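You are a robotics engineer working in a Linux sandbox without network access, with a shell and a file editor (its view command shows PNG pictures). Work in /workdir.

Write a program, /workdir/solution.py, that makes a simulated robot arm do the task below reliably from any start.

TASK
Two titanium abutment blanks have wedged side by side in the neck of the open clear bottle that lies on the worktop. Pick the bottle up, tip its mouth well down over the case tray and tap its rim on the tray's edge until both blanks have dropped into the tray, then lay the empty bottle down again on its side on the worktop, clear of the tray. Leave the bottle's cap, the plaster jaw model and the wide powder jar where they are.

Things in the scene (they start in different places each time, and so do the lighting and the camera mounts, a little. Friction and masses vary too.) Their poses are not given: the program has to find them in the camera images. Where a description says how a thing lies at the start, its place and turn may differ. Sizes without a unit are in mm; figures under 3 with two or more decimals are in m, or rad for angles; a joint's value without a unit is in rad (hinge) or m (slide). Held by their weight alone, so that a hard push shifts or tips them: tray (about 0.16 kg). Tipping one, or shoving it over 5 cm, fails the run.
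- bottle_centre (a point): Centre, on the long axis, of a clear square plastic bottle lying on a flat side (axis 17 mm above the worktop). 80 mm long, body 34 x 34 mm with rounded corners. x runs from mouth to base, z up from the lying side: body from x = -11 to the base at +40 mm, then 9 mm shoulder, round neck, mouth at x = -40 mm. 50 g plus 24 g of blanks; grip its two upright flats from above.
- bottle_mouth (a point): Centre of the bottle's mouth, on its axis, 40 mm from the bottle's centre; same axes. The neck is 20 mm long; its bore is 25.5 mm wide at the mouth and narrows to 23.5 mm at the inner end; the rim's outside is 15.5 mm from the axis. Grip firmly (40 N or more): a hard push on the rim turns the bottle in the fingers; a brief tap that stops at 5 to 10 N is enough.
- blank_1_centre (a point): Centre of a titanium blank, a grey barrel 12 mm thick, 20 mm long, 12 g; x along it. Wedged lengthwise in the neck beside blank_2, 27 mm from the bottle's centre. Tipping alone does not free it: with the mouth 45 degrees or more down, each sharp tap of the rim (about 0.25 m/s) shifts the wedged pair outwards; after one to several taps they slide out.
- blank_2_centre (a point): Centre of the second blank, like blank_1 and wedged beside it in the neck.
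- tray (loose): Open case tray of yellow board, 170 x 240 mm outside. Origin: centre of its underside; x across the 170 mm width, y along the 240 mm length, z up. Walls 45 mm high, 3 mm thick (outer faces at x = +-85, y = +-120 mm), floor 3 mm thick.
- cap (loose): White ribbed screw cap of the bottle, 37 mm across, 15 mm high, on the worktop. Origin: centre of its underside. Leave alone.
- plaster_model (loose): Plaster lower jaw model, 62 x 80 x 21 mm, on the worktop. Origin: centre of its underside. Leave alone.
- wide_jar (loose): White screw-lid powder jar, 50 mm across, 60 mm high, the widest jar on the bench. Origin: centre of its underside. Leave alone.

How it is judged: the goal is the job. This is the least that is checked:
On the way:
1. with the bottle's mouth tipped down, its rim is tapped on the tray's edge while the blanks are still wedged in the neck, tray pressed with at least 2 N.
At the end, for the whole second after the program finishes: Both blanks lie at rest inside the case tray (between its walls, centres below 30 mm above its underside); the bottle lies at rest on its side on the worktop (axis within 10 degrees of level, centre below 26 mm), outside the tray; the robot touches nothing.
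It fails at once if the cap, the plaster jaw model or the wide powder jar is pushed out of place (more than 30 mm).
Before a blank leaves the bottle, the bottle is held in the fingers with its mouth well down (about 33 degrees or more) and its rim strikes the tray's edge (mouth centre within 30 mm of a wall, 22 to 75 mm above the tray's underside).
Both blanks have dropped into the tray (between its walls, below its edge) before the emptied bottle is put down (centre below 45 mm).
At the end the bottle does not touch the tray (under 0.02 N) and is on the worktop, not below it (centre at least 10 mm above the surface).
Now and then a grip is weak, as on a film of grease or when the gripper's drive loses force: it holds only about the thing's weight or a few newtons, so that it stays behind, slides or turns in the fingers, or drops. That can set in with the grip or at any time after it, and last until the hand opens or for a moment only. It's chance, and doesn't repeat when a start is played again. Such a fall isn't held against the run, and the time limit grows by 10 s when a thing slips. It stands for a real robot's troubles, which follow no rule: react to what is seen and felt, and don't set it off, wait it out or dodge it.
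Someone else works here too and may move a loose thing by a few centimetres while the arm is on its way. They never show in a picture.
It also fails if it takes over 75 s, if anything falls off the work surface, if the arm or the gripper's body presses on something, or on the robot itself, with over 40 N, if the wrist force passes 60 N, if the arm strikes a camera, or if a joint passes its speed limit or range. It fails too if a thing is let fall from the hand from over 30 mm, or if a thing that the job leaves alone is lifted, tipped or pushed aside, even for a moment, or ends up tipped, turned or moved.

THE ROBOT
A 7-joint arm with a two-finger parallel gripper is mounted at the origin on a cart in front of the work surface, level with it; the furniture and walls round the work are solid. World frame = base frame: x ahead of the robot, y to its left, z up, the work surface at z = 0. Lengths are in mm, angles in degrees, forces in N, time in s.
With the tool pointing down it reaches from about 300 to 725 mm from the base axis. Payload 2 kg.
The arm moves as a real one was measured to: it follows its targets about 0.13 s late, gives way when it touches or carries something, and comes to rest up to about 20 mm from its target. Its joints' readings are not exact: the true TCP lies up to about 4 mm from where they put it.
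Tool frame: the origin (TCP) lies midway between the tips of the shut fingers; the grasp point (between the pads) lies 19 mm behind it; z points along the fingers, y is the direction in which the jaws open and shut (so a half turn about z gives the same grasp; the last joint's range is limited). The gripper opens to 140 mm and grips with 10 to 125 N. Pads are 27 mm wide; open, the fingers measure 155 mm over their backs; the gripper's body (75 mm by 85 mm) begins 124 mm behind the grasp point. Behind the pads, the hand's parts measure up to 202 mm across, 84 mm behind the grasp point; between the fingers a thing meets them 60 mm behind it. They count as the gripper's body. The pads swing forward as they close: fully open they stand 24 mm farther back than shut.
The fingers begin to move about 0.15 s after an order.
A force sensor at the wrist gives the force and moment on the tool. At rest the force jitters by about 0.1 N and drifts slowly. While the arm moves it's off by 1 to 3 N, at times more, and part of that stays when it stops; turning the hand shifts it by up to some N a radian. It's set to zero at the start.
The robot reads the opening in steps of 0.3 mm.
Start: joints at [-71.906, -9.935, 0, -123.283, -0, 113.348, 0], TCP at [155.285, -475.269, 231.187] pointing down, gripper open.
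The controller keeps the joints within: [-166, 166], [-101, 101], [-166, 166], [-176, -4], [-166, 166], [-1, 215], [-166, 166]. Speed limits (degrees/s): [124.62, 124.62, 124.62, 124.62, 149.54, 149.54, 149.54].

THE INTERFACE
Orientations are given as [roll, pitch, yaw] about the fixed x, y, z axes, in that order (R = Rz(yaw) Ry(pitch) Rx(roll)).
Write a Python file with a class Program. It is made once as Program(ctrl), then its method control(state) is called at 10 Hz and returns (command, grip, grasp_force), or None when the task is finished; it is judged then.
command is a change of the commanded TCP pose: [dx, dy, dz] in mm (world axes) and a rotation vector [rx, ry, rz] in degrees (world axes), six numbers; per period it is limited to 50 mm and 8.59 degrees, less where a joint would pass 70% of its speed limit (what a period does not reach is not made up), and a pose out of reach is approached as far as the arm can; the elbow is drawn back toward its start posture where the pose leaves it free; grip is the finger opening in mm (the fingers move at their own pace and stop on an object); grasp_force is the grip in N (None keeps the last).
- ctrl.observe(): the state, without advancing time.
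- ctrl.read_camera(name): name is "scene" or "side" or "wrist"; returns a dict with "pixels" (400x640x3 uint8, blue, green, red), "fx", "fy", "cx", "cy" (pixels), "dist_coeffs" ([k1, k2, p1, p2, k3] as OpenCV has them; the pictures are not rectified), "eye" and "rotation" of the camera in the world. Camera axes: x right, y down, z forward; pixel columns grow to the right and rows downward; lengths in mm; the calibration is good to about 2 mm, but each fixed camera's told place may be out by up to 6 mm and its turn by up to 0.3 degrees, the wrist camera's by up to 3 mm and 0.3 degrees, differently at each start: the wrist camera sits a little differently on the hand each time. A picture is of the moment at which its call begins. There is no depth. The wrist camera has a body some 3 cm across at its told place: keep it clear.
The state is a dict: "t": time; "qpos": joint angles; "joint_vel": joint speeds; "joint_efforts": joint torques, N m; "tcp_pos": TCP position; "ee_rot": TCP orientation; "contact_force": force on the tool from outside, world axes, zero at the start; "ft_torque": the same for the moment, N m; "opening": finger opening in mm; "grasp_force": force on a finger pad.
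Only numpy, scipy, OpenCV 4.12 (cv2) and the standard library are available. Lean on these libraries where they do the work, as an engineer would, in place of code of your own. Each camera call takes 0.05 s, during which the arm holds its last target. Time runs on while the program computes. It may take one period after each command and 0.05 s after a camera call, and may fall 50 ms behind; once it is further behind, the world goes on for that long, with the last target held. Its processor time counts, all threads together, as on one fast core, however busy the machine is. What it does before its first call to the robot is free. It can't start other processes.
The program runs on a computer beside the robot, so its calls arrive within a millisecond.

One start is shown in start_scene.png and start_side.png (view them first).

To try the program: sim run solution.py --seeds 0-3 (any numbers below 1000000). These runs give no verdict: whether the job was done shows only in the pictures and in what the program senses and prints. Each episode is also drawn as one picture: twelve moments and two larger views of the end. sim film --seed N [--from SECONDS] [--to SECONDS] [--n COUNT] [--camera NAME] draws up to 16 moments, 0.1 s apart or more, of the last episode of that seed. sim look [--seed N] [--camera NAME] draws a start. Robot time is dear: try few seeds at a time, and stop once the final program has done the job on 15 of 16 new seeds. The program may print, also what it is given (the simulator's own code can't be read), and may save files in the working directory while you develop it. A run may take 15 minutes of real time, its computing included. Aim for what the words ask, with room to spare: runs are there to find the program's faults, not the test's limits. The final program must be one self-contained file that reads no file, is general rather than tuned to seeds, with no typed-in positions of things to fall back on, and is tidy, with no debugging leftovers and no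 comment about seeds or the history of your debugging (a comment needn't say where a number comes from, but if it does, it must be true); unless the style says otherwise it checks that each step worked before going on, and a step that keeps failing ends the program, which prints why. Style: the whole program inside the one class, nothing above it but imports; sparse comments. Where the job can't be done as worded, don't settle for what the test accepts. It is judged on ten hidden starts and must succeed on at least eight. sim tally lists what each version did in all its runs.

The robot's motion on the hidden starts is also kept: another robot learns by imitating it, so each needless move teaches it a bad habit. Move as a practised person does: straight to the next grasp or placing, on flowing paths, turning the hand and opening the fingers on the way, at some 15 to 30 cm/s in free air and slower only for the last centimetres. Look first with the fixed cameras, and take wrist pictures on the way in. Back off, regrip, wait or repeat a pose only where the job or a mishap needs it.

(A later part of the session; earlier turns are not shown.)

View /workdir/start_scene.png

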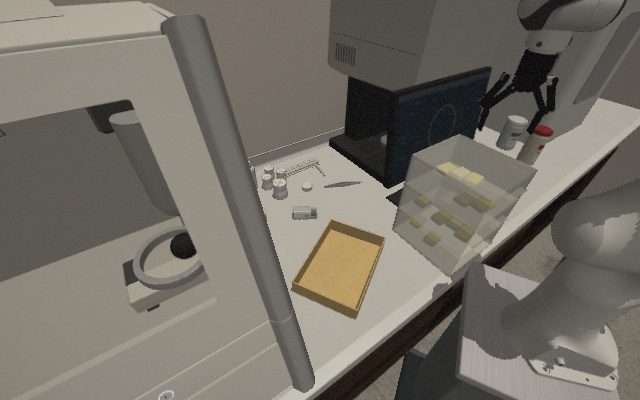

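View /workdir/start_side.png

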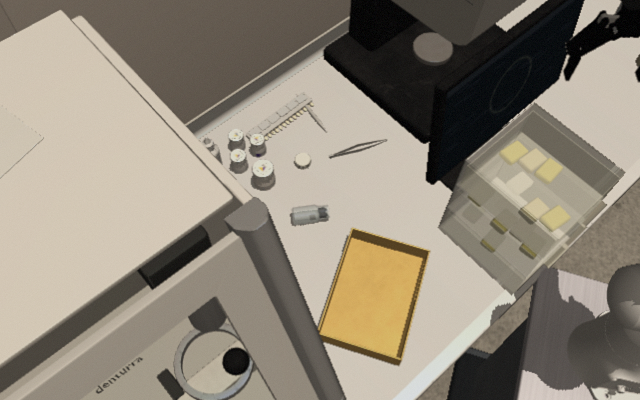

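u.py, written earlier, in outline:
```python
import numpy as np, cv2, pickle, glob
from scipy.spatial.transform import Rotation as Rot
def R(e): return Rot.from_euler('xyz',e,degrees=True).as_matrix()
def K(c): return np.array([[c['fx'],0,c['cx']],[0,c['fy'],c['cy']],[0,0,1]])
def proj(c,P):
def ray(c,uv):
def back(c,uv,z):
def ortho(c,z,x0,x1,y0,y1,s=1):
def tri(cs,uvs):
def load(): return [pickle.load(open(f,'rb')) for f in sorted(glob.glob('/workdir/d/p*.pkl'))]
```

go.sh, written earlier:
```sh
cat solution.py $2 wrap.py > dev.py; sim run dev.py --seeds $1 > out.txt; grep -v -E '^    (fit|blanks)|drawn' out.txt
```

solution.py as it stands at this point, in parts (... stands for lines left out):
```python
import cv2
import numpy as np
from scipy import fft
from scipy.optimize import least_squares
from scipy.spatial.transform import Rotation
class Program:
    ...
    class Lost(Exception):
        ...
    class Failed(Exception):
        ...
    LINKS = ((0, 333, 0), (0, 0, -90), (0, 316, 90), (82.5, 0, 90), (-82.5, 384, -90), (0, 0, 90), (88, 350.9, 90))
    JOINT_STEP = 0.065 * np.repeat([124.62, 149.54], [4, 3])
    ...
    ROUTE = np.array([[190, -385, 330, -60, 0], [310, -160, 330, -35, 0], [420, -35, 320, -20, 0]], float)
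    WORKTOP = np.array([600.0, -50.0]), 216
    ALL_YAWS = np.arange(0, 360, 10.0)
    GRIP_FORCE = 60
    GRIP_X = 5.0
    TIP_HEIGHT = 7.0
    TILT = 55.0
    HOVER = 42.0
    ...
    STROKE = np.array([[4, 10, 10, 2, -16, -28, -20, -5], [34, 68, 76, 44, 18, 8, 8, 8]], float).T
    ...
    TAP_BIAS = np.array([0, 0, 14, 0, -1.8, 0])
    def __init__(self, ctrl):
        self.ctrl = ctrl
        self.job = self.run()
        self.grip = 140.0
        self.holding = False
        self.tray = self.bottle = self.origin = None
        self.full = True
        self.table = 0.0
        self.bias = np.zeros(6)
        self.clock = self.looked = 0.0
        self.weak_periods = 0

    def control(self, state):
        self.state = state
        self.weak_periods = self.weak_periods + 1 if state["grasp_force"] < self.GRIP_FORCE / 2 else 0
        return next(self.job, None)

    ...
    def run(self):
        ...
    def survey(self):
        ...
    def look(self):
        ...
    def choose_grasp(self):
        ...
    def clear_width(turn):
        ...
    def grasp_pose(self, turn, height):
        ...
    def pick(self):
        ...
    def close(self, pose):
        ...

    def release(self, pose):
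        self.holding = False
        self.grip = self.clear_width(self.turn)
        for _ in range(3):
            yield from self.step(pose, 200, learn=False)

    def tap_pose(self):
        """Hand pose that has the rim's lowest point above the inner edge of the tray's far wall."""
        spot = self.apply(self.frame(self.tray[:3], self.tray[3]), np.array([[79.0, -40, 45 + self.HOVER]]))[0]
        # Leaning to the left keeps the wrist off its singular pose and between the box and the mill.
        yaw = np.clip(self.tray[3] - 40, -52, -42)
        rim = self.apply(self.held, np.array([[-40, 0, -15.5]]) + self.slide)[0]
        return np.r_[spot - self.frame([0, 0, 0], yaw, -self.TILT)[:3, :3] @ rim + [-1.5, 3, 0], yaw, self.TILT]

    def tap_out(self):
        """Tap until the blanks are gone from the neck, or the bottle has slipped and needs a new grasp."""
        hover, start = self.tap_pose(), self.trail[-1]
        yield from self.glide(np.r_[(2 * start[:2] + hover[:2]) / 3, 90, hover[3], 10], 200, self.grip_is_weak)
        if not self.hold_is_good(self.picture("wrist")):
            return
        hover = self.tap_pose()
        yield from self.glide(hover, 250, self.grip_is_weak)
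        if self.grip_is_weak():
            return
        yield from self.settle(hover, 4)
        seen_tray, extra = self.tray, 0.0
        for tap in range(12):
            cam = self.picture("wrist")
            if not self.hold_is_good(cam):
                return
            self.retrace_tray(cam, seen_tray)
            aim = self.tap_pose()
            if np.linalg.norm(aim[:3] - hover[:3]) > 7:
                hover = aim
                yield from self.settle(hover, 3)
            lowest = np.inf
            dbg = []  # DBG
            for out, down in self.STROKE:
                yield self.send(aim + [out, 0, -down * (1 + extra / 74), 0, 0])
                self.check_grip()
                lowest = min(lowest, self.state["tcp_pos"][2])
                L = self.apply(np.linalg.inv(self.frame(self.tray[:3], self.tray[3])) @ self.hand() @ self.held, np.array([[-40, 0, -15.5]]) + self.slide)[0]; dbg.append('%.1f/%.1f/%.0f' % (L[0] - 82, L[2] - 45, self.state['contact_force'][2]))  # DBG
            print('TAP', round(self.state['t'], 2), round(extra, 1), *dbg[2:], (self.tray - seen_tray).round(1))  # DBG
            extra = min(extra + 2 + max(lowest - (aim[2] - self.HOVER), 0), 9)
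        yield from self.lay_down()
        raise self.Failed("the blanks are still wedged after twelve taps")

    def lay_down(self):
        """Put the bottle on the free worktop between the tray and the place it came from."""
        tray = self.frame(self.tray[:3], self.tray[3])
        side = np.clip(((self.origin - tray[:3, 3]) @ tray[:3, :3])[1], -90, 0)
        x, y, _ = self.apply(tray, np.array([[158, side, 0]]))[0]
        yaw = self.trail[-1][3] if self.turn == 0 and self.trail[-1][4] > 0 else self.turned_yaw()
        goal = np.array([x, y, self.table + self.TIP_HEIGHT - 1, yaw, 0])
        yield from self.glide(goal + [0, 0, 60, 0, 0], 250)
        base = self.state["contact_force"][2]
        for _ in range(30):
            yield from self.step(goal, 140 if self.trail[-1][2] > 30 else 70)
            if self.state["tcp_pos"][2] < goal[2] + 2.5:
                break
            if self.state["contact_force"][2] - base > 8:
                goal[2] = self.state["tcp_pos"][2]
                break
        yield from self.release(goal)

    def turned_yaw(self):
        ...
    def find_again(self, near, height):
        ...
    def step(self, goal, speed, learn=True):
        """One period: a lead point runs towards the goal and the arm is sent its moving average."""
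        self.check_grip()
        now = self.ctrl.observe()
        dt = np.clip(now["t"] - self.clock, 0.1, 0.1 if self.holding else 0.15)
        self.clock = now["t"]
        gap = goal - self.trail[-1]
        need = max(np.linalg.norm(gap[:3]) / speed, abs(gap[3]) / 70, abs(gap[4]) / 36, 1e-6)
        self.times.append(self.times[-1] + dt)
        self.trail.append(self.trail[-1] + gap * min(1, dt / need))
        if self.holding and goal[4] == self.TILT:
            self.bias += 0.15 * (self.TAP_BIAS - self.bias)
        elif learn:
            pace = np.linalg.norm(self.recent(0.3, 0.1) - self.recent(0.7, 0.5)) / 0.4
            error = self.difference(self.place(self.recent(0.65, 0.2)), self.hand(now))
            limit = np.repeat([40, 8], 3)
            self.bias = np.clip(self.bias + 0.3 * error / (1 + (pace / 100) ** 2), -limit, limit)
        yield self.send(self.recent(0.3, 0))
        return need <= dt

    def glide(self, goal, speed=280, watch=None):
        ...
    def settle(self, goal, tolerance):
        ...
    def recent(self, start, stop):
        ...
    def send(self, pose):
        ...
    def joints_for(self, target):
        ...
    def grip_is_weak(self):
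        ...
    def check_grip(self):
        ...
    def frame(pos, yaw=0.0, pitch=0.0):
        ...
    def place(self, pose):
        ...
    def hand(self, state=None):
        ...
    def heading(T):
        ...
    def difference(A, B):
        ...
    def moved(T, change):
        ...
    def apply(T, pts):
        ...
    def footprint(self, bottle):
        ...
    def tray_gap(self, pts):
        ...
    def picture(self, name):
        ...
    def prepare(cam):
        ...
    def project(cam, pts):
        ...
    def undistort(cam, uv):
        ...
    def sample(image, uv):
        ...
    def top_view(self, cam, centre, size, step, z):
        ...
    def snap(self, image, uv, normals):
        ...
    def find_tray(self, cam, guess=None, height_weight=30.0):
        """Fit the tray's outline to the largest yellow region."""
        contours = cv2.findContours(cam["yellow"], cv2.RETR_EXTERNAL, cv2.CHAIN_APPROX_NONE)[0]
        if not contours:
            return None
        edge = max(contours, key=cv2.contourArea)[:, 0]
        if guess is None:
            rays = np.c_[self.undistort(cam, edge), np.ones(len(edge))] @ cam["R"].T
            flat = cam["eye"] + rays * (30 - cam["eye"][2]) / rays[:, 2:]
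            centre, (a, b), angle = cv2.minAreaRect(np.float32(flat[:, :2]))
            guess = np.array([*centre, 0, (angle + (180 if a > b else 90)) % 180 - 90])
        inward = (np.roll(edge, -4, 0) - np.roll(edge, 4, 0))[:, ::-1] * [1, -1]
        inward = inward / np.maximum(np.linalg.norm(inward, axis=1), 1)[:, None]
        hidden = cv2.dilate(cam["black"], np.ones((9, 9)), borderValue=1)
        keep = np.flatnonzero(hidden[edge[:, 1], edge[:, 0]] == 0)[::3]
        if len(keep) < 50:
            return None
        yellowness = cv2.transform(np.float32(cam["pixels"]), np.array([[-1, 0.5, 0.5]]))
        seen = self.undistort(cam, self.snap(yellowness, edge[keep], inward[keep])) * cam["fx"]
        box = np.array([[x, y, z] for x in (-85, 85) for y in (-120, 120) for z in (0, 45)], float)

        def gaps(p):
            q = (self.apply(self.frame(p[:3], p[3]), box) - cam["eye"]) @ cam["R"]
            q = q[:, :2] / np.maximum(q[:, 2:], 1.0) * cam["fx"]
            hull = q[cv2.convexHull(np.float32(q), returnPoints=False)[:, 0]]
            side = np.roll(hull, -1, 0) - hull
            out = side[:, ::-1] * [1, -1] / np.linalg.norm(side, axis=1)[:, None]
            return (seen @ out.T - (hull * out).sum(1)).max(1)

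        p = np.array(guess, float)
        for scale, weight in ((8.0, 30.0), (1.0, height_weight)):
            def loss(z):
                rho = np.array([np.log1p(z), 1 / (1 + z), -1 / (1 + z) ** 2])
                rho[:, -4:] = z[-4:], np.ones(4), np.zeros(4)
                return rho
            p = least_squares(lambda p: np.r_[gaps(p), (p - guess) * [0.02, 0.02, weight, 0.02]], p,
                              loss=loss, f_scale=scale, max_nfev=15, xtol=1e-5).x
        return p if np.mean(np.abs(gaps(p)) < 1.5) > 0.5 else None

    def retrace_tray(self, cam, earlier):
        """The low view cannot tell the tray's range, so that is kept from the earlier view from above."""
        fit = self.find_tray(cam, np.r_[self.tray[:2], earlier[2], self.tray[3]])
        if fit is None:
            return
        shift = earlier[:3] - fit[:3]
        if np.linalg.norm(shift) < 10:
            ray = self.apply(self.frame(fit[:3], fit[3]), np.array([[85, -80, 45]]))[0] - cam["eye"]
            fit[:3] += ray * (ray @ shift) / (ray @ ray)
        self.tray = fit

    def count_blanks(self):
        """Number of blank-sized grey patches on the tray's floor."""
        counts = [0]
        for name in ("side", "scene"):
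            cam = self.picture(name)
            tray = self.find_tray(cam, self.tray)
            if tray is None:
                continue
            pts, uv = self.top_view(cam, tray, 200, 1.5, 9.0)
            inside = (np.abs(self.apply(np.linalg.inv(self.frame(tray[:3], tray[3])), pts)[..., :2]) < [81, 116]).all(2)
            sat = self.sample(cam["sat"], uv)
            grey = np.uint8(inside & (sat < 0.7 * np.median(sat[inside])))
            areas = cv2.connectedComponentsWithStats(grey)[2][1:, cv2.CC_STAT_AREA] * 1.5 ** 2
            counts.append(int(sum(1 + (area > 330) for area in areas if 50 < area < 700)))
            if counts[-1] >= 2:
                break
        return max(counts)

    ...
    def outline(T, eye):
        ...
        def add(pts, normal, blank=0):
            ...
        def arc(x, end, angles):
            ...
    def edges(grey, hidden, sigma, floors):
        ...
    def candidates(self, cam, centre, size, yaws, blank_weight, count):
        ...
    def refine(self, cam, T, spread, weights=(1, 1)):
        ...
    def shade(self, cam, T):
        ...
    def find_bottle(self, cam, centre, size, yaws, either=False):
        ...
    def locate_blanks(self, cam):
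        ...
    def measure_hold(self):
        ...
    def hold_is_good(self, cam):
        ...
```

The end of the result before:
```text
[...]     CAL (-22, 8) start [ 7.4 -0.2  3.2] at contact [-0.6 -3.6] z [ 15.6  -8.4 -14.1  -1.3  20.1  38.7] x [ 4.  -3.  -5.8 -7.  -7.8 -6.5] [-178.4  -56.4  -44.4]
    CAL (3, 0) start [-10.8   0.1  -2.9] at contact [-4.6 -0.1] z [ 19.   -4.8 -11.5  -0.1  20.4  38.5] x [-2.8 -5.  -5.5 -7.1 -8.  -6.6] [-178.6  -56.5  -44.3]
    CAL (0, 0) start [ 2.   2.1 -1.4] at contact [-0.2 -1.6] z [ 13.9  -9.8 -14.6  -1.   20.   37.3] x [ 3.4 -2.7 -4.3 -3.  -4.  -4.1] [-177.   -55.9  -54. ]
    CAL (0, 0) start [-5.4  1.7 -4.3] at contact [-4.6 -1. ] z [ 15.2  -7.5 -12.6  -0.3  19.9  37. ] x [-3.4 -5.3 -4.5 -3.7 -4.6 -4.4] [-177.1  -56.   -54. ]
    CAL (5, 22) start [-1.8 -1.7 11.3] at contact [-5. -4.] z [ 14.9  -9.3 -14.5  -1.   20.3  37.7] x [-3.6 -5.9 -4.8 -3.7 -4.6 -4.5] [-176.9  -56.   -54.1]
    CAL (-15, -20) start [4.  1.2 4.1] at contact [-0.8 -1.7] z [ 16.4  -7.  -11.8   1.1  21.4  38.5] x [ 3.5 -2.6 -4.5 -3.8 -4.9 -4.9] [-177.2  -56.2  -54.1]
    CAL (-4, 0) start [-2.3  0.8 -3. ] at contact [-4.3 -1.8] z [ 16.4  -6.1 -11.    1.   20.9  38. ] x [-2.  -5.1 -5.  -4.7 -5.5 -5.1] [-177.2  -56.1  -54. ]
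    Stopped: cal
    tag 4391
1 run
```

```bash
cd /workdir; python3 -c "
import pickle,numpy as np
log,pics=pickle.load(open('d/r_4391.pkl','rb'))
for c in pics:
    t=c['st']['t']
    if t>7: print(round(t,2),[round(l[0]['joint_vel'][3],1) for l in log if t-.65<l[0]['t']<=t+.001])
"
python3 - <<'E'
s=open('/workdir/solution.py').read()
a=s.index("    def tap_pose(self):"); b=s.index("    def lay_down(self):")
s=s[:a]+'''    def tap_pose(self):
        """Hand pose that has the rim's lowest point above the inner edge of the tray's far wall."""
        spot = self.apply(self.frame(self.tray[:3], self.tray[3]), np.array([[80.5, -40, 45 + self.HOVER]]))[0]
        # Leaning to the left keeps the wrist off its singular pose and between the box and the mill.
        yaw = np.clip(self.tray[3] - 40, -52, -42)
        rim = self.apply(self.held, np.array([[-40, 0, -15.5]]) + self.slide)[0]
        return np.r_[spot - self.frame([0, 0, 0], yaw, -self.TILT)[:3, :3] @ rim, yaw, self.TILT]

    def tap_out(self):
        """Tap until the blanks are gone from the neck, or the bottle has slipped and needs a new grasp."""
        hover, start, from_above = self.tap_pose(), self.trail[-1], self.tray
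        via = np.r_[(2 * start[:2] + hover[:2]) / 3, 90, hover[3], 10]
        for pose in (via, hover):
            yield from self.glide(pose, 200, self.grip_is_weak)
            cam = self.picture("wrist")
            if not self.hold_is_good(cam):
                return
        self.retrace_tray(cam, from_above)
        hover, outward, harder = None, 0.0, 0.0
        for _ in range(12):
            aim = self.tap_pose()
            if hover is None or np.linalg.norm(aim[:3] - hover[:3]) > 7:
                hover = aim
                yield from self.glide(hover, 150)
                for _ in range(3):
                    yield from self.step(hover, 150)
            elif (yield from self.strike(aim + [outward, 0, -harder, 0, 0])) < aim[2] - self.HOVER - 7:
                outward = min(outward + 2.5, 5)
            else:
                harder = min(harder + 2, 8)
            cam = self.picture("wrist")
            if not self.hold_is_good(cam):
                return
            self.retrace_tray(cam, from_above)
        yield from self.lay_down()
        raise self.Failed("the blanks stay wedged however the rim is tapped")

    def strike(self, hover):
        """One tap; gives the lowest height reached, which tells whether the rim passed inside the wall."""
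        # Friction leaves the elbow short of its target, on the side it last came from.
        hover = hover + [0.7 if self.elbow_closing else 4.7, 2.2, 0, 0, 0]
        heights = []
        dbg = [self.elbow_closing]  # DBG
        for out, down in self.STROKE:
            yield self.send(hover + [out, 0, -down, 0, 0])
            self.check_grip()
            heights.append(self.state["tcp_pos"][2])
            L = self.apply(np.linalg.inv(self.frame(self.tray[:3], self.tray[3])) @ self.hand() @ self.held, np.array([[-40, 0, -15.5]]) + self.slide)[0]; dbg.append('%.1f/%.1f/%.0f' % (L[0] - 82, L[2] - 45, self.state['contact_force'][2]))  # DBG
        print('TAP', round(self.state['t'], 2), dbg[0], *dbg[3:], self.tray.round(1))  # DBG
        return min(heights)

'''+s[b:]
s=s.replace("""        return next(self.job""","""        if abs(state["joint_vel"][3]) > 1.5:
            self.elbow_closing = state["joint_vel"][3] < 0
        return next(self.job""")
s=s.replace("""        self.weak_periods = 0
""","""        self.weak_periods = 0
        self.elbow_closing = False
""")
s=s.replace("self.bias += 0.15 *","self.bias += 0.25 *")
open('/workdir/solution.py','w').write(s)
E
sh go.sh 2-7
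```

```text
8.12 [np.float64(-21.0), np.float64(-18.2), np.float64(-13.6), np.float64(-7.9), np.float64(-3.0), np.float64(-0.0), np.float64(-0.0)]
8.97 [np.float64(-2.4), np.float64(1.7), np.float64(5.6), np.float64(0.0), np.float64(-6.8), np.float64(-13.0), np.float64(-6.5)]
10.52 [np.float64(2.2), np.float64(4.8), np.float64(5.1), np.float64(5.7), np.float64(5.5), np.float64(3.8), np.float64(1.9)]
12.07 [np.float64(1.0), np.float64(0.6), np.float64(-0.2), np.float64(-1.9), np.float64(-3.7), np.float64(-3.4), np.float64(-1.9)]
12.92 [np.float64(-2.3), np.float64(1.4), np.float64(5.0), np.float64(-0.2), np.float64(-6.8), np.float64(-12.9), np.float64(-6.6)]
16.97 [np.float64(-20.3), np.float64(-16.8), np.float64(-12.2), np.float64(-6.9), np.float64(-2.5), np.float64(-0.1), np.float64(-0.0)]
17.82 [np.float64(-3.1), np.float64(0.9), np.float64(3.6), np.float64(-0.1), np.float64(-7.2), np.float64(-12.8), np.float64(-5.4)]
19.37 [np.float64(2.7), np.float64(4.3), np.float64(3.7), np.float64(3.6), np.float64(3.4), np.float64(2.2), np.float64(1.0)]
20.92 [np.float64(1.2), np.float64(0.4), np.float64(-0.3), np.float64(-2.3), np.float64(-4.3), np.float64(-3.5), np.float64(-2.0)]
21.77 [np.float64(-2.7), np.float64(0.7), np.float64(3.2), np.float64(-0.1), np.float64(-7.1), np.float64(-12.7), np.float64(-5.5)]
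seed 2: ran (13.58 s, 0.13 s of it while the program computed)
  peaks (forces smoothed over 0.04 s; joint_speed as a share of its limit): {'wrist_N': 10.52, 'joint_speed': 0.52}; upsets: ['tray was moved 19 mm at 6.8 s']
  printed:
    held [-8.9  0.7  7. ] [ 0.55200861 -0.11339259 -1.11533509]
    moved [ 0.1  0.  -0.3]
    moved [0.1 0.  0. ]
    moved [ 0.1  0.1 -0.1]
    TAP 8.63 True -2.7/16.4/1 -0.4/-0.4/10 3.2/1.9/-2 -0.5/10.8/-2 -5.5/26.0/1 -6.8/40.1/0 [474.5   9.   -3.4 -17.4]
    Done.
    tag 4441
seed 3: ran (13.1 s)
  peaks (forces smoothed over 0.04 s; joint_speed as a share of its limit): {'wrist_N': 10.84, 'joint_speed': 0.61}; upsets: ['tray was moved 25 mm at 2.6 s']
  printed:
    held [-7.2 -0.3  6.9] [ 0.43093118  0.14281723 -1.94420883]
    moved [ 0.1 -0.  -0.4]
    moved [ 0.1 -0.  -0.1]
    moved [ 0. -0.  0.]
    TAP 8.15 True 1.3/16.3/-1 0.2/-1.5/4 2.8/0.0/-3 -2.3/8.0/-1 -7.3/23.7/-0 -7.9/39.0/0 [446.    4.9  -2.5  -3.2]
    Done.
    tag 4211
seed 4: ran (17.65 s)
  peaks (forces smoothed over 0.04 s; joint_speed as a share of its limit): {'wrist_N': 11.01, 'joint_speed': 0.59}
  printed:
    held [-8.7  0.2  7.3] [-0.29437283 -0.09030311 -0.89384719]
    moved [-0.2 -0.   0.7]
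    moved [-0.1 -0.   0.6]
    moved [-0.  -0.   0.3]
    TAP 8.95 True 1.3/13.9/0 -3.8/-8.8/-5 -5.2/-13.4/-4 -4.8/0.1/-3 -7.1/20.3/-0 -7.6/37.2/1 [484.5  42.3  -3.7 -17.3]
    moved [-0.   0.   0.2]
    TAP 9.8 True -1.9/18.0/-0 -2.3/-4.4/-4 -2.0/-10.2/-4 -2.4/1.0/-2 -4.7/20.2/1 -4.9/37.0/2 [485.8  42.6  -2.8 -16.8]
    moved [ 0.1  0.1 -0.3]
    moved [-0.1 -0.   0.4]
    TAP 11.1 True -0.5/20.2/-2 2.7/0.5/8 7.6/1.8/-2 4.8/10.8/-2 -0.1/26.0/0 -1.7/40.0/0 [491.9  36.5  -6.9 -16.4]
    Done.
    tag 4281
seed 5: ran (15.53 s, 0.08 s of it while the program computed)
  peaks (forces smoothed over 0.04 s; joint_speed as a share of its limit): {'wrist_N': 9.6, 'joint_speed': 0.54}
  printed:
    held [-6.2  0.6  6.8] [ 0.15747449 -0.1147578  -1.68017332]
    moved [ 0.1  0.1 -0.4]
    moved [ 0.1  0.1 -0.3]
    moved [ 0.2  0.1 -0.7]
    TAP 8.33 True 1.2/15.9/-4 -3.6/-8.2/-7 -5.7/-14.0/-6 -8.5/-2.5/-5 -11.2/17.7/-3 -10.1/35.7/-2 [436.6  66.   -4.2 -11.8]
    moved [-0.3  0.1  0. ]
    TAP 9.18 True 1.0/19.7/-4 -0.4/-3.4/9 3.6/-1.9/-4 -1.1/7.4/-3 -6.6/23.6/-1 -6.9/38.9/-1 [438.7  66.6  -2.9 -11. ]
    Done.
    tag 4500
seed 6: ran (13.9 s, 0.1 s of it while the program computed)
  peaks (forces smoothed over 0.04 s; joint_speed as a share of its limit): {'wrist_N': 13.21, 'joint_speed': 0.57}
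  printed:
    held [-5.6  1.   8.3] [-0.24629255 -0.09077378 -2.12925927]
    moved [-0.5 -0.3 -2.5]
    moved [-0.5 -0.3 -2.6]
    moved [-0.5 -0.3 -2.5]
    TAP 9.05 True 1.4/13.7/0 2.3/-1.0/7 3.9/0.9/-3 -0.6/9.6/-2 -6.2/24.6/-1 -7.5/38.7/-0 [468.9  12.6  -1.1 -12.2]
    Done.
    tag 4243
seed 7: ran (14.15 s, 0.05 s of it while the program computed)
  peaks (forces smoothed over 0.04 s; joint_speed as a share of its limit): {'wrist_N': 12.08, 'joint_speed': 0.54}
  printed:
    held [-5.  -0.9  6.5] [ 0.57673765  0.24065922 -2.65157751]
    moved [ 0.2 -0.  -0.4]
    moved [ 0.1 -0.  -0.4]
    moved [ 0.  -0.1 -0.2]
    TAP 9.3 True 0.9/14.2/-0 1.2/-1.8/5 3.8/0.8/-3 1.0/10.5/-4 -4.5/25.2/-2 -6.7/38.5/-0 [513.4  26.7  -1.8 -13.1]
    Done.
    tag 4233
6 run
```

```bash
cd /workdir; sim film --seed 4 --from 10.6 --to 11.1 --n 6 --camera wrist; sim film --seed 7 --from 8.8 --to 9.3 --n 6 --camera scene; grep drawn out.txt; python3 -c "
from u import *
ims=[]
for t in '4441 4211 4281 4500 4243 4233'.split():
    log,pics=pickle.load(open('d/r_%s.pkl'%t,'rb')); ims.append([c for c in pics if c['name']=='wrist'][-1]['pixels'])
cv2.imwrite('a.png',np.vstack([np.hstack(ims[:3]),np.hstack(ims[3:])]))"; ls -t pics | head -3
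```

View /workdir/a.png

```text
picture: /workdir/pics/part_0_4.png
picture: /workdir/pics/part_1_7.png
seed 2 drawn, picture: /workdir/pics/film_30_2.png
seed 3 drawn, picture: /workdir/pics/film_30_3.png
seed 4 drawn, picture: /workdir/pics/film_30_4.png
seed 5 drawn, picture: /workdir/pics/film_30_5.png
seed 6 drawn, picture: /workdir/pics/film_30_6.png
seed 7 drawn, picture: /workdir/pics/film_30_7.png
part_1_7.png
part_0_4.png
film_30_7.png
```

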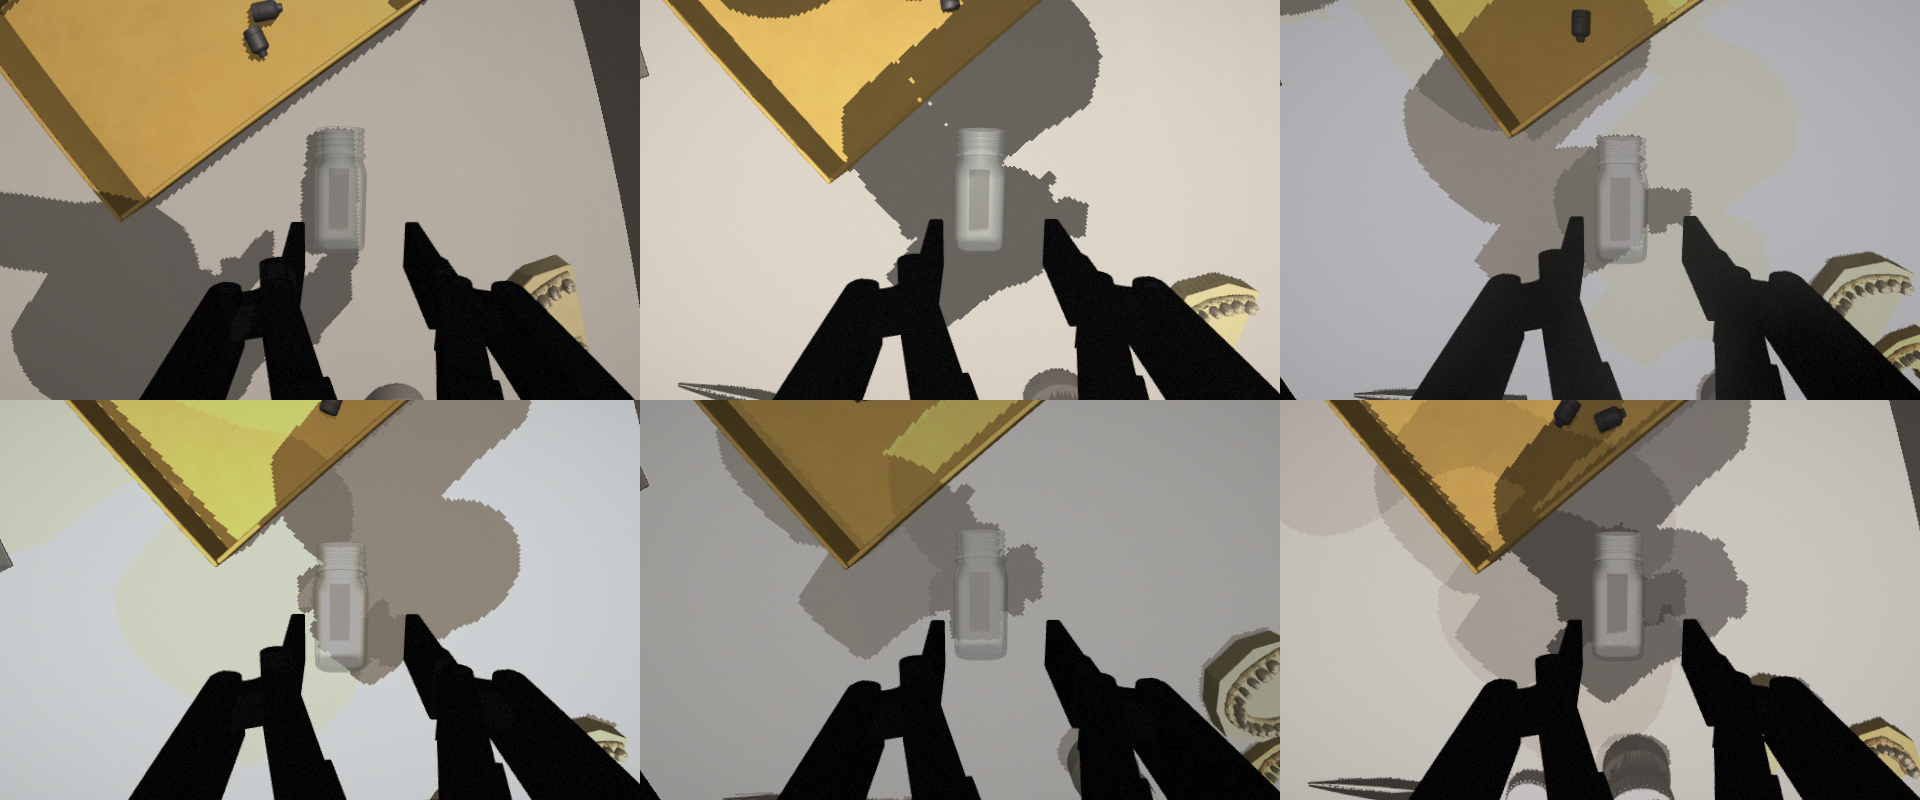

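View /workdir/pics/part_0_4.png

View /workdir/pics/film_30_7.png

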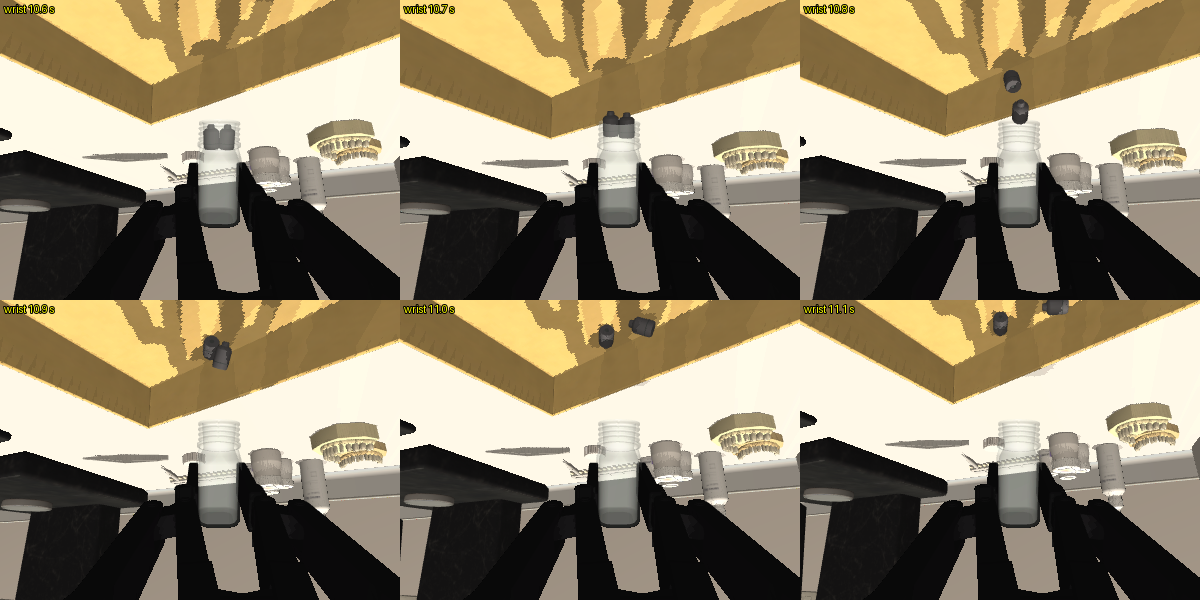

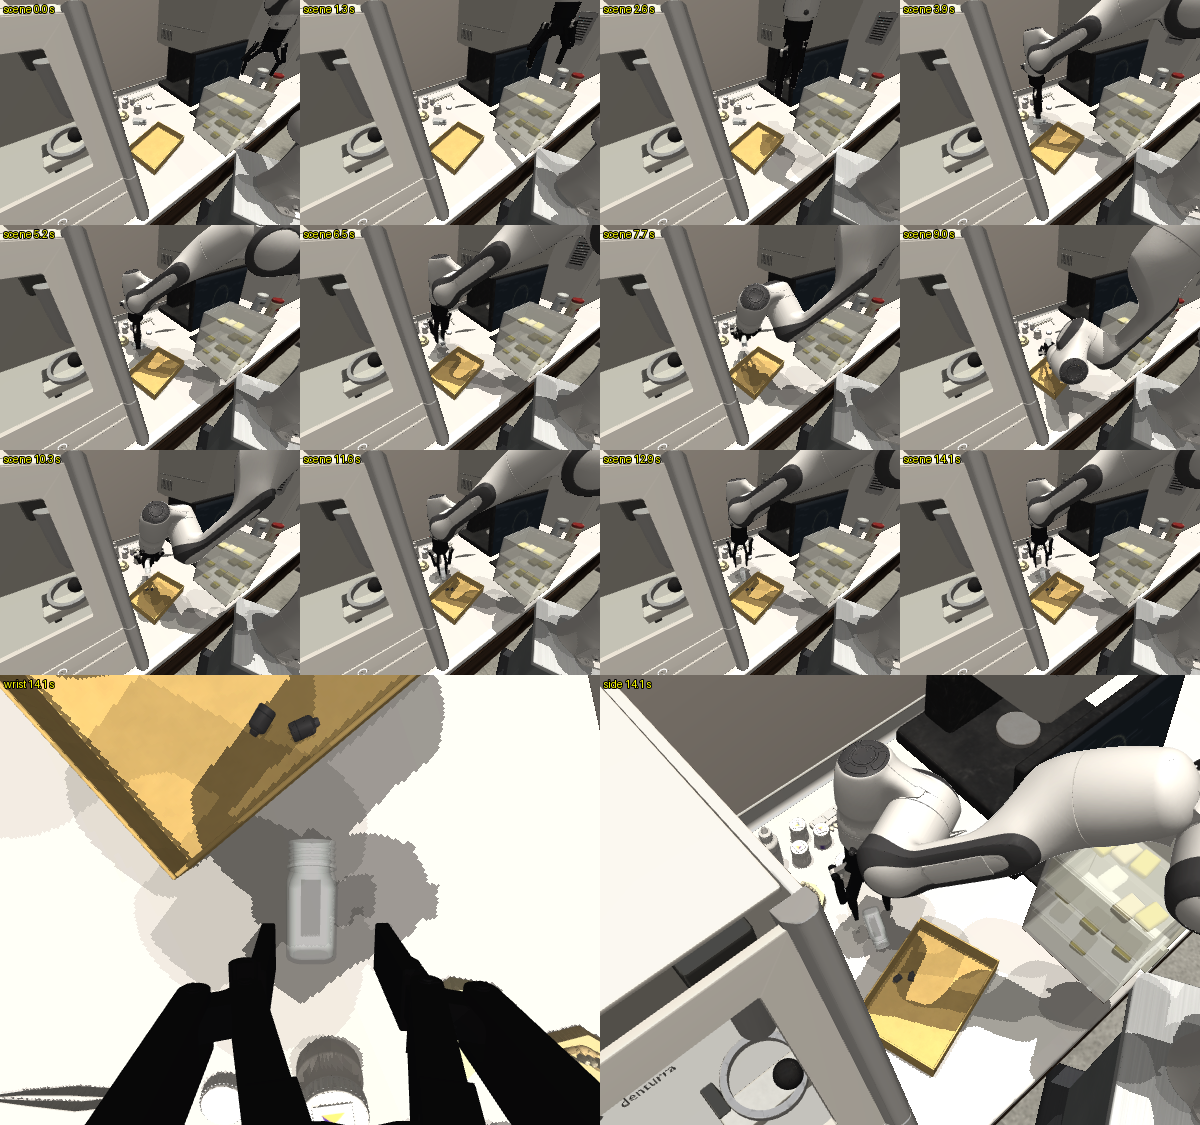

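```bash
cd /workdir; cat > t3.py <<'E'
from u import *; from solution import Program; import sys
np.set_printoptions(precision=1,suppress=True,linewidth=200)
V=Program(None)
for t in sys.argv[1:]:
    log,pics=pickle.load(open('d/r_%s.pkl'%t,'rb')); print(t)
    print('  top',*[c['mem']['tray'] for c in pics if 'tray' in c['mem'] and 'held' not in c['mem']][1:6])
    e=[c for c in pics if 'held' in c['mem']][0]['mem']['tray']
    for c in pics:
        if 'held' in c['mem'] and c['name']=='wrist' and abs(c['st']['ee_rot'][1])>30:
            V.prepare(c); V.tray=c['mem']['tray']; f=V.find_tray(c,np.r_[V.tray[:2],e[2],V.tray[3]]); V.retrace_tray(c,e); print('  %.2f'%c['st']['t'],f-e,V.tray-e)
E
python3 t3.py 4281 4441 4211 4500 4243 4233
```

```text
4281
  top [486.5  43.4  -6.1 -17.3] [488.5  43.4  -6.5 -17.4] [486.2  44.4  -4.8 -17.4] [486.3  46.   -6.9 -17.4] [486.3  46.   -6.9 -17.4]
  7.65 [-0.3 -5.8  0.   0. ] [-1.7 -3.4  2.4  0. ]
  8.10 [ 0.8 -7.8  0.   0. ] [-1.9 -3.6  3.1  0. ]
  8.95 [ 3.7 -9.2  0.   0.6] [-0.6 -3.3  4.1  0.6]
  9.80 [ 5.7 -9.9  0.   1.1] [ 5.7 -9.9  0.   1.1]
  10.25 [ 5.5 -9.5 -0.   1. ] [ 5.5 -9.5 -0.   1. ]
  11.10 [ 5.6 -9.9  0.   1. ] [ 5.6 -9.9  0.   1. ]
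4441
  top [461.2  22.9  -6.3 -17.3] [460.   22.6  -3.5 -17.4] [459.1  22.8  -3.4 -17.4] [458.7  23.5  -3.4 -17.4] [458.7  23.5  -3.4 -17.4]
  7.23 [ 14.4 -13.2   0.    0.1] [ 14.4 -13.2   0.    0.1]
  7.78 [ 15.8 -14.5   0.    0. ] [ 15.8 -14.5   0.    0. ]
  8.63 [ 18.6 -16.2   0.    0.7] [ 18.6 -16.2   0.    0.7]
4211
  top [460.7 -18.9  -1.6  -3.2] [460.8 -17.8  -1.1  -3.1] [447.7   4.6  -1.5  -3.1] [447.3   5.4  -1.7  -3.2] [447.3   5.4  -1.7  -3.2]
  6.85 [-2.2  0.6 -0.   0. ] [-1.5 -0.3 -0.9  0. ]
  7.30 [-2.1  0.3 -0.  -0. ] [-1.3 -0.5 -0.8 -0. ]
  8.15 [-1.4  0.3 -0.   0.4] [-0.7 -0.4 -0.5  0.4]
4500
  top [441.2  66.4 -11.1 -11.8] [437.1  64.   -3.6 -11.8] [437.1  65.   -3.5 -11.8] [436.9  65.7  -3.5 -11.9] [436.9  65.7  -3.5 -11.9]
  7.03 [-0.9  1.2 -0.   0.1] [-0.4  0.5 -0.7  0.1]
  7.48 [-0.9  1.1 -0.   0.1] [-0.3  0.3 -0.6  0.1]
  8.33 [ 2.5 -0.  -0.   0.8] [1.8 0.9 0.6 0.8]
  9.18 [ 2.4 -0.2  0.   0.7] [1.7 0.8 0.7 0.7]
4243
  top [472.1  10.3  -0.9 -12.2] [474.   11.3  -1.7 -12.3] [471.9  12.9  -0.1 -12.2] [471.5  14.1  -0.9 -12.3] [471.5  14.1  -0.9 -12.3]
  7.75 [-2.7 -1.1 -0.   0.1] [-2.6 -1.4 -0.2  0.1]
  8.20 [-2.8 -1.2 -0.   0.1] [-2.5 -1.5 -0.2  0.1]
  9.05 [-1.7 -1.5  0.   0.4] [-1.8 -1.4  0.1  0.4]
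4233
  top [518.7  27.2  -4.  -13.2] [517.9  26.8  -1.4 -13.3] [517.5  28.   -1.2 -13.2] [517.1  28.8  -1.5 -13.2] [517.1  28.8  -1.5 -13.2]
  8.00 [-4.  -1.3 -0.   0.1] [-3.7 -1.8 -0.5  0.1]
  8.45 [-4.  -1.7 -0.   0.1] [-3.7 -2.2 -0.4  0.1]
  9.30 [-3.1 -1.8 -0.   0.4] [-3.  -2.1 -0.2  0.4]
```

```bash
cd /workdir; cat > t4.py <<'E'
from u import *; from solution import Program; import sys
np.set_printoptions(precision=1,suppress=True,linewidth=200)
V=Program(None); log,pics=pickle.load(open('d/r_4281.pkl','rb')); ims=[]
box=np.array([[x,y,z] for x in (-85,85) for y in (-120,120) for z in (0,45)],float)
for c in [c for c in pics if c['name']=='wrist'][1:4]:
    V.prepare(c); S=[]; sn=Program.snap; V.snap=lambda *a:(S.append(sn(V,*a)),S[-1])[1]
    p=V.find_tray(c,c['mem']['tray'],.3); uv=V.project(c,V.apply(V.frame(p[:3],p[3]),box)); print(p,c['eye'])
    im=c['pixels'].copy(); q=V.undistort(c,uv)*c['fx']; hull=q[cv2.convexHull(np.float32(q),returnPoints=False)[:,0]]; side=np.roll(hull,-1,0)-hull; out=side[:,::-1]*[1,-1]/np.linalg.norm(side,axis=1)[:,None]
    G=(V.undistort(c,S[0])*c['fx']@out.T-(hull*out).sum(1)); g=G.max(1); k=G.argmax(1)
    im=cv2.resize(im,None,fx=2,fy=2)
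    for s,gg,kk in zip(S[0],g,k): cv2.line(im,tuple(np.int32(s*2)),tuple(np.int32(s*2+out[kk]*gg*30)),(0,0,255))
    ims.append(im[:600,300:1280])
cv2.imwrite('a.png',np.vstack([np.hstack(ims[:2]),np.hstack([ims[2],ims[2]*0])]))
E
python3 t4.py
```

View /workdir/a.png

```text
[488.5  43.4  -6.5 -17.4] [333.7 -30.5 528. ]
[486.2  44.4  -4.8 -17.4] [404.4 -58.7 472.9]
[486.3  46.   -6.9 -17.4] [475.9 -91.6 413.2]
```

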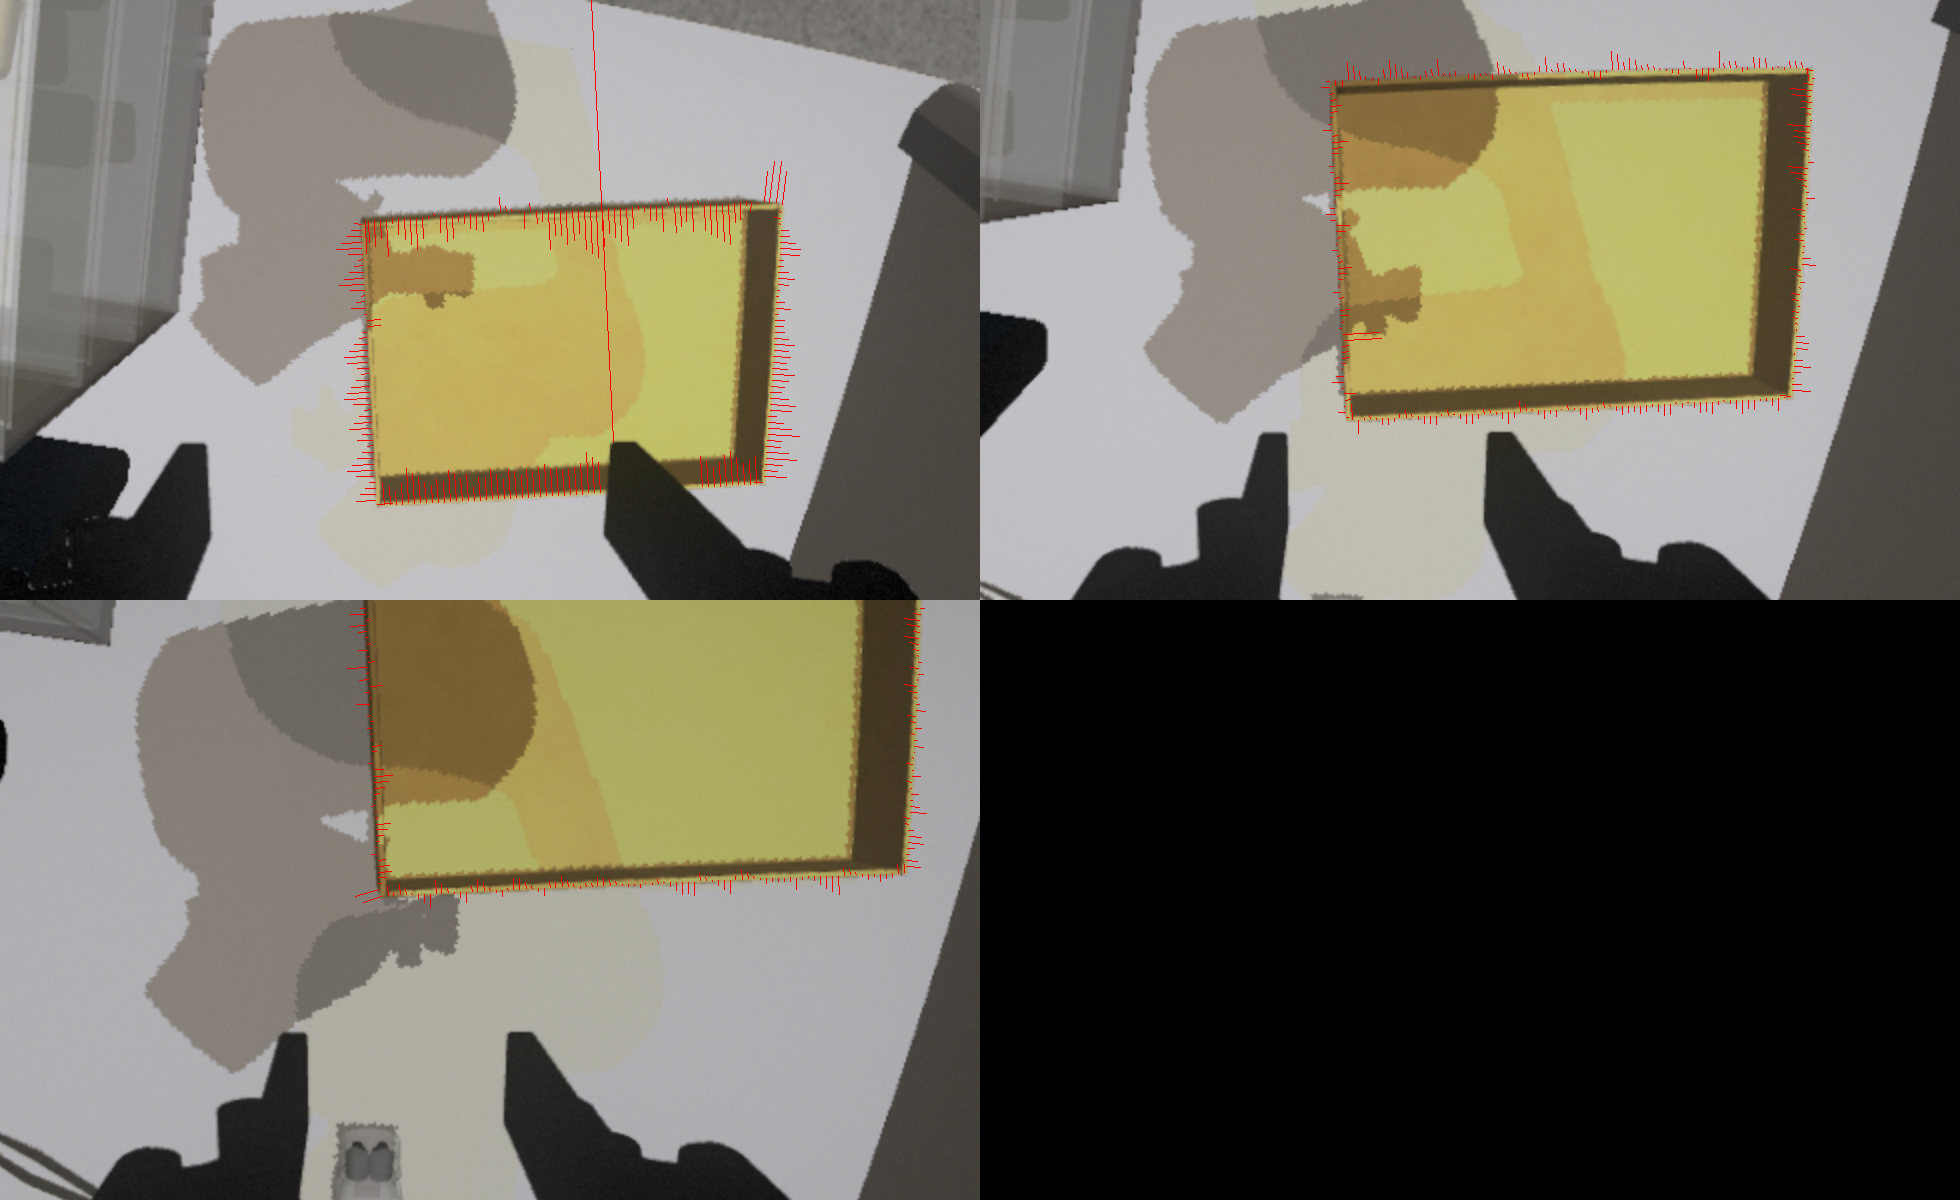

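```bash
cd /workdir; python3 - <<'E'
s=open('solution.py').read()
def rep(a,b):
    global s
    assert s.count(a)==1,(s.count(a),a); s=s.replace(a,b)
rep("""        yellowness = cv2.transform(np.float32(cam["pixels"]), np.array([[-1, 0.5, 0.5]]))
        seen = self.undistort(cam, self.snap(yellowness, edge[keep], inward[keep])) * cam["fx"]
""","""        # This mix of blue and red is zero on the tray, lit or shaded, and negative on the worktop.
        blue, _, red, _ = cv2.mean(cam["pixels"], cam["yellow"])
        mix = cv2.transform(np.float32(cam["pixels"]), np.array([[-1, 0, blue / red]]))
        seen = self.undistort(cam, self.snap(mix, edge[keep], inward[keep])) * cam["fx"]
""")
a=s.index("    def retrace_tray"); b=s.index("    def count_blanks")
s=s[:a]+'''    def retrace_tray(self, cam, from_above=None):
        """Follow the tray in the low view. That cannot tell its range, which an earlier view from above can."""
        fit = self.find_tray(cam, np.r_[self.tray[:2], (self.tray if from_above is None else from_above)[2], self.tray[3]])
        if fit is None:
            raise self.Failed("the tray's edge cannot be seen")
        if from_above is not None and np.linalg.norm(from_above[:3] - fit[:3]) < 10:
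            ray = self.apply(self.frame(fit[:3], fit[3]), np.array([[85, -80, 45]]))[0] - cam["eye"]
            fit[:3] += ray * (ray @ (from_above[:3] - fit[:3])) / (ray @ ray)
        self.tray = fit

'''+s[b:]
rep("""        if fit is None:
            raise self.Failed("the tray's edge cannot be seen")
""","""        if fit is None:
            return
""")
open('solution.py','w').write(s)
E
cat > t3.py <<'E'
from u import *; from solution import Program; import sys
np.set_printoptions(precision=1,suppress=True,linewidth=200)
V=Program(None)
for t in sys.argv[1:]:
    log,pics=pickle.load(open('d/r_%s.pkl'%t,'rb')); e=None; L=[]
    for c in pics:
        if 'held' not in c['mem'] and c['name']=='wrist' and c['eye'][2]>400:
            V.prepare(c); e=V.find_tray(c,c['mem']['tray'] if e is None else e,.3); L.append(e)
    print(t,*L)
    for c in pics:
        if 'held' in c['mem'] and c['name']=='wrist' and abs(c['st']['ee_rot'][1])>30:
            V.prepare(c); V.tray=c['mem']['tray']; f=V.find_tray(c,np.r_[V.tray[:2],e[2],V.tray[3]]); V.retrace_tray(c,e); print('  %.2f'%c['st']['t'],f-e,V.tray-e,V.tray)
E
python3 t3.py 4281 4441 4211 4500 4243 4233
```

```text
4281 [485.3  42.3  -3.6 -17.3] [485.8  43.3  -3.4 -17.4] [486.   44.   -3.9 -17.4] [485.7  44.5  -4.4 -17.4]
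  7.65 [-0.8 -1.5  0.   0.1] [-1.1 -1.1  0.4  0.1] [484.6  43.4  -4.  -17.3]
  8.10 [-0.4 -2.5  0.   0.1] [-1.1 -1.4  0.9  0.1] [484.6  43.1  -3.6 -17.3]
  8.95 [ 2.1 -3.6  0.   0.6] [ 0.2 -1.1  1.8  0.6] [485.9  43.4  -2.6 -16.8]
  9.80 [ 4.1 -4.3  0.   1.1] [ 1.5 -0.7  2.6  1.1] [487.2  43.7  -1.9 -16.3]
  10.25 [ 4.2 -4.3 -0.   1.1] [ 1.7 -0.9  2.7  1.1] [487.4  43.6  -1.7 -16.3]
  11.10 [ 4.1 -4.4 -0.   1.1] [ 1.6 -0.8  2.6  1.1] [487.3  43.7  -1.8 -16.3]
4441 [459.   21.9  -3.1 -17.3] [459.4  22.4  -2.6 -17.4] [459.1  22.6  -3.1 -17.4] [459.2  23.2  -3.1 -17.4]
  7.23 [ 13.8 -12.7   0.    0.1] [ 13.8 -12.7   0.    0.1] [473.   10.5  -3.1 -17.3]
  7.78 [ 15.1 -13.9   0.    0. ] [ 15.1 -13.9   0.    0. ] [474.3   9.3  -3.1 -17.3]
  8.63 [ 17.8 -15.7   0.    0.7] [ 17.8 -15.7   0.    0.7] [477.    7.5  -3.1 -16.7]
4211 [460.5 -18.9  -1.1  -3.1] [460.6 -17.8  -0.5  -3.1] [447.7   4.5  -1.   -3.2] [447.4   5.4  -1.4  -3.2]
  6.85 [-2.4  1.  -0.   0. ] [-1.5 -0.1 -1.1  0. ] [445.8   5.3  -2.5  -3.1]
  7.30 [-2.4  0.8 -0.   0. ] [-1.3 -0.4 -1.   0. ] [446.    5.   -2.4  -3.2]
  8.15 [-1.8  0.8 -0.   0.4] [-0.8 -0.2 -0.8  0.4] [446.6   5.2  -2.2  -2.8]
4500 [437.3  63.2  -3.9 -11.8] [436.9  63.8  -2.6 -11.8] [437.1  64.8  -3.  -11.8] [437.1  65.5  -3.  -11.9]
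  7.03 [-1.3  2.  -0.   0.1] [-0.5  0.9 -1.2  0.1] [436.6  66.3  -4.1 -11.8]
  7.48 [-1.4  2.2 -0.   0.1] [-0.4  0.7 -1.2  0.1] [436.7  66.1  -4.1 -11.8]
  8.33 [ 2.   1.2 -0.   1. ] [1.8 1.4 0.1 1. ] [438.9  66.8  -2.9 -10.9]
  9.18 [1.8 1.  0.  0.7] [1.7 1.2 0.1 0.7] [438.7  66.6  -2.8 -11.1]
4243 [471.7   9.9   0.  -12.2] [472.   11.3   0.4 -12.2] [471.8  12.8   0.4 -12.2] [471.5  13.9  -0.5 -12.3]
  7.75 [-2.9 -0.6 -0.   0.1] [-2.6 -1.1 -0.5  0.1] [468.9  12.8  -1.  -12.2]
  8.20 [-3.  -0.5 -0.   0.1] [-2.5 -1.3 -0.6  0.1] [469.   12.7  -1.1 -12.2]
  9.05 [-2.1 -0.8  0.   0.4] [-1.8 -1.2 -0.3  0.4] [469.7  12.8  -0.8 -11.8]
4233 [517.   25.7  -0.8 -13.2] [517.3  26.5  -0.5 -13.3] [517.3  27.8  -0.6 -13.2] [517.   28.6  -1.  -13.2]
  8.00 [-4.2 -0.5 -0.   0.1] [-3.6 -1.4 -0.8  0.1] [513.4  27.2  -1.8 -13.1]
  8.45 [-4.3 -0.7 -0.   0.1] [-3.6 -1.8 -0.8  0.1] [513.4  26.9  -1.8 -13.1]
  9.30 [-3.5 -0.8 -0.   0.5] [-2.9 -1.7 -0.6  0.5] [514.2  26.9  -1.6 -12.8]
```

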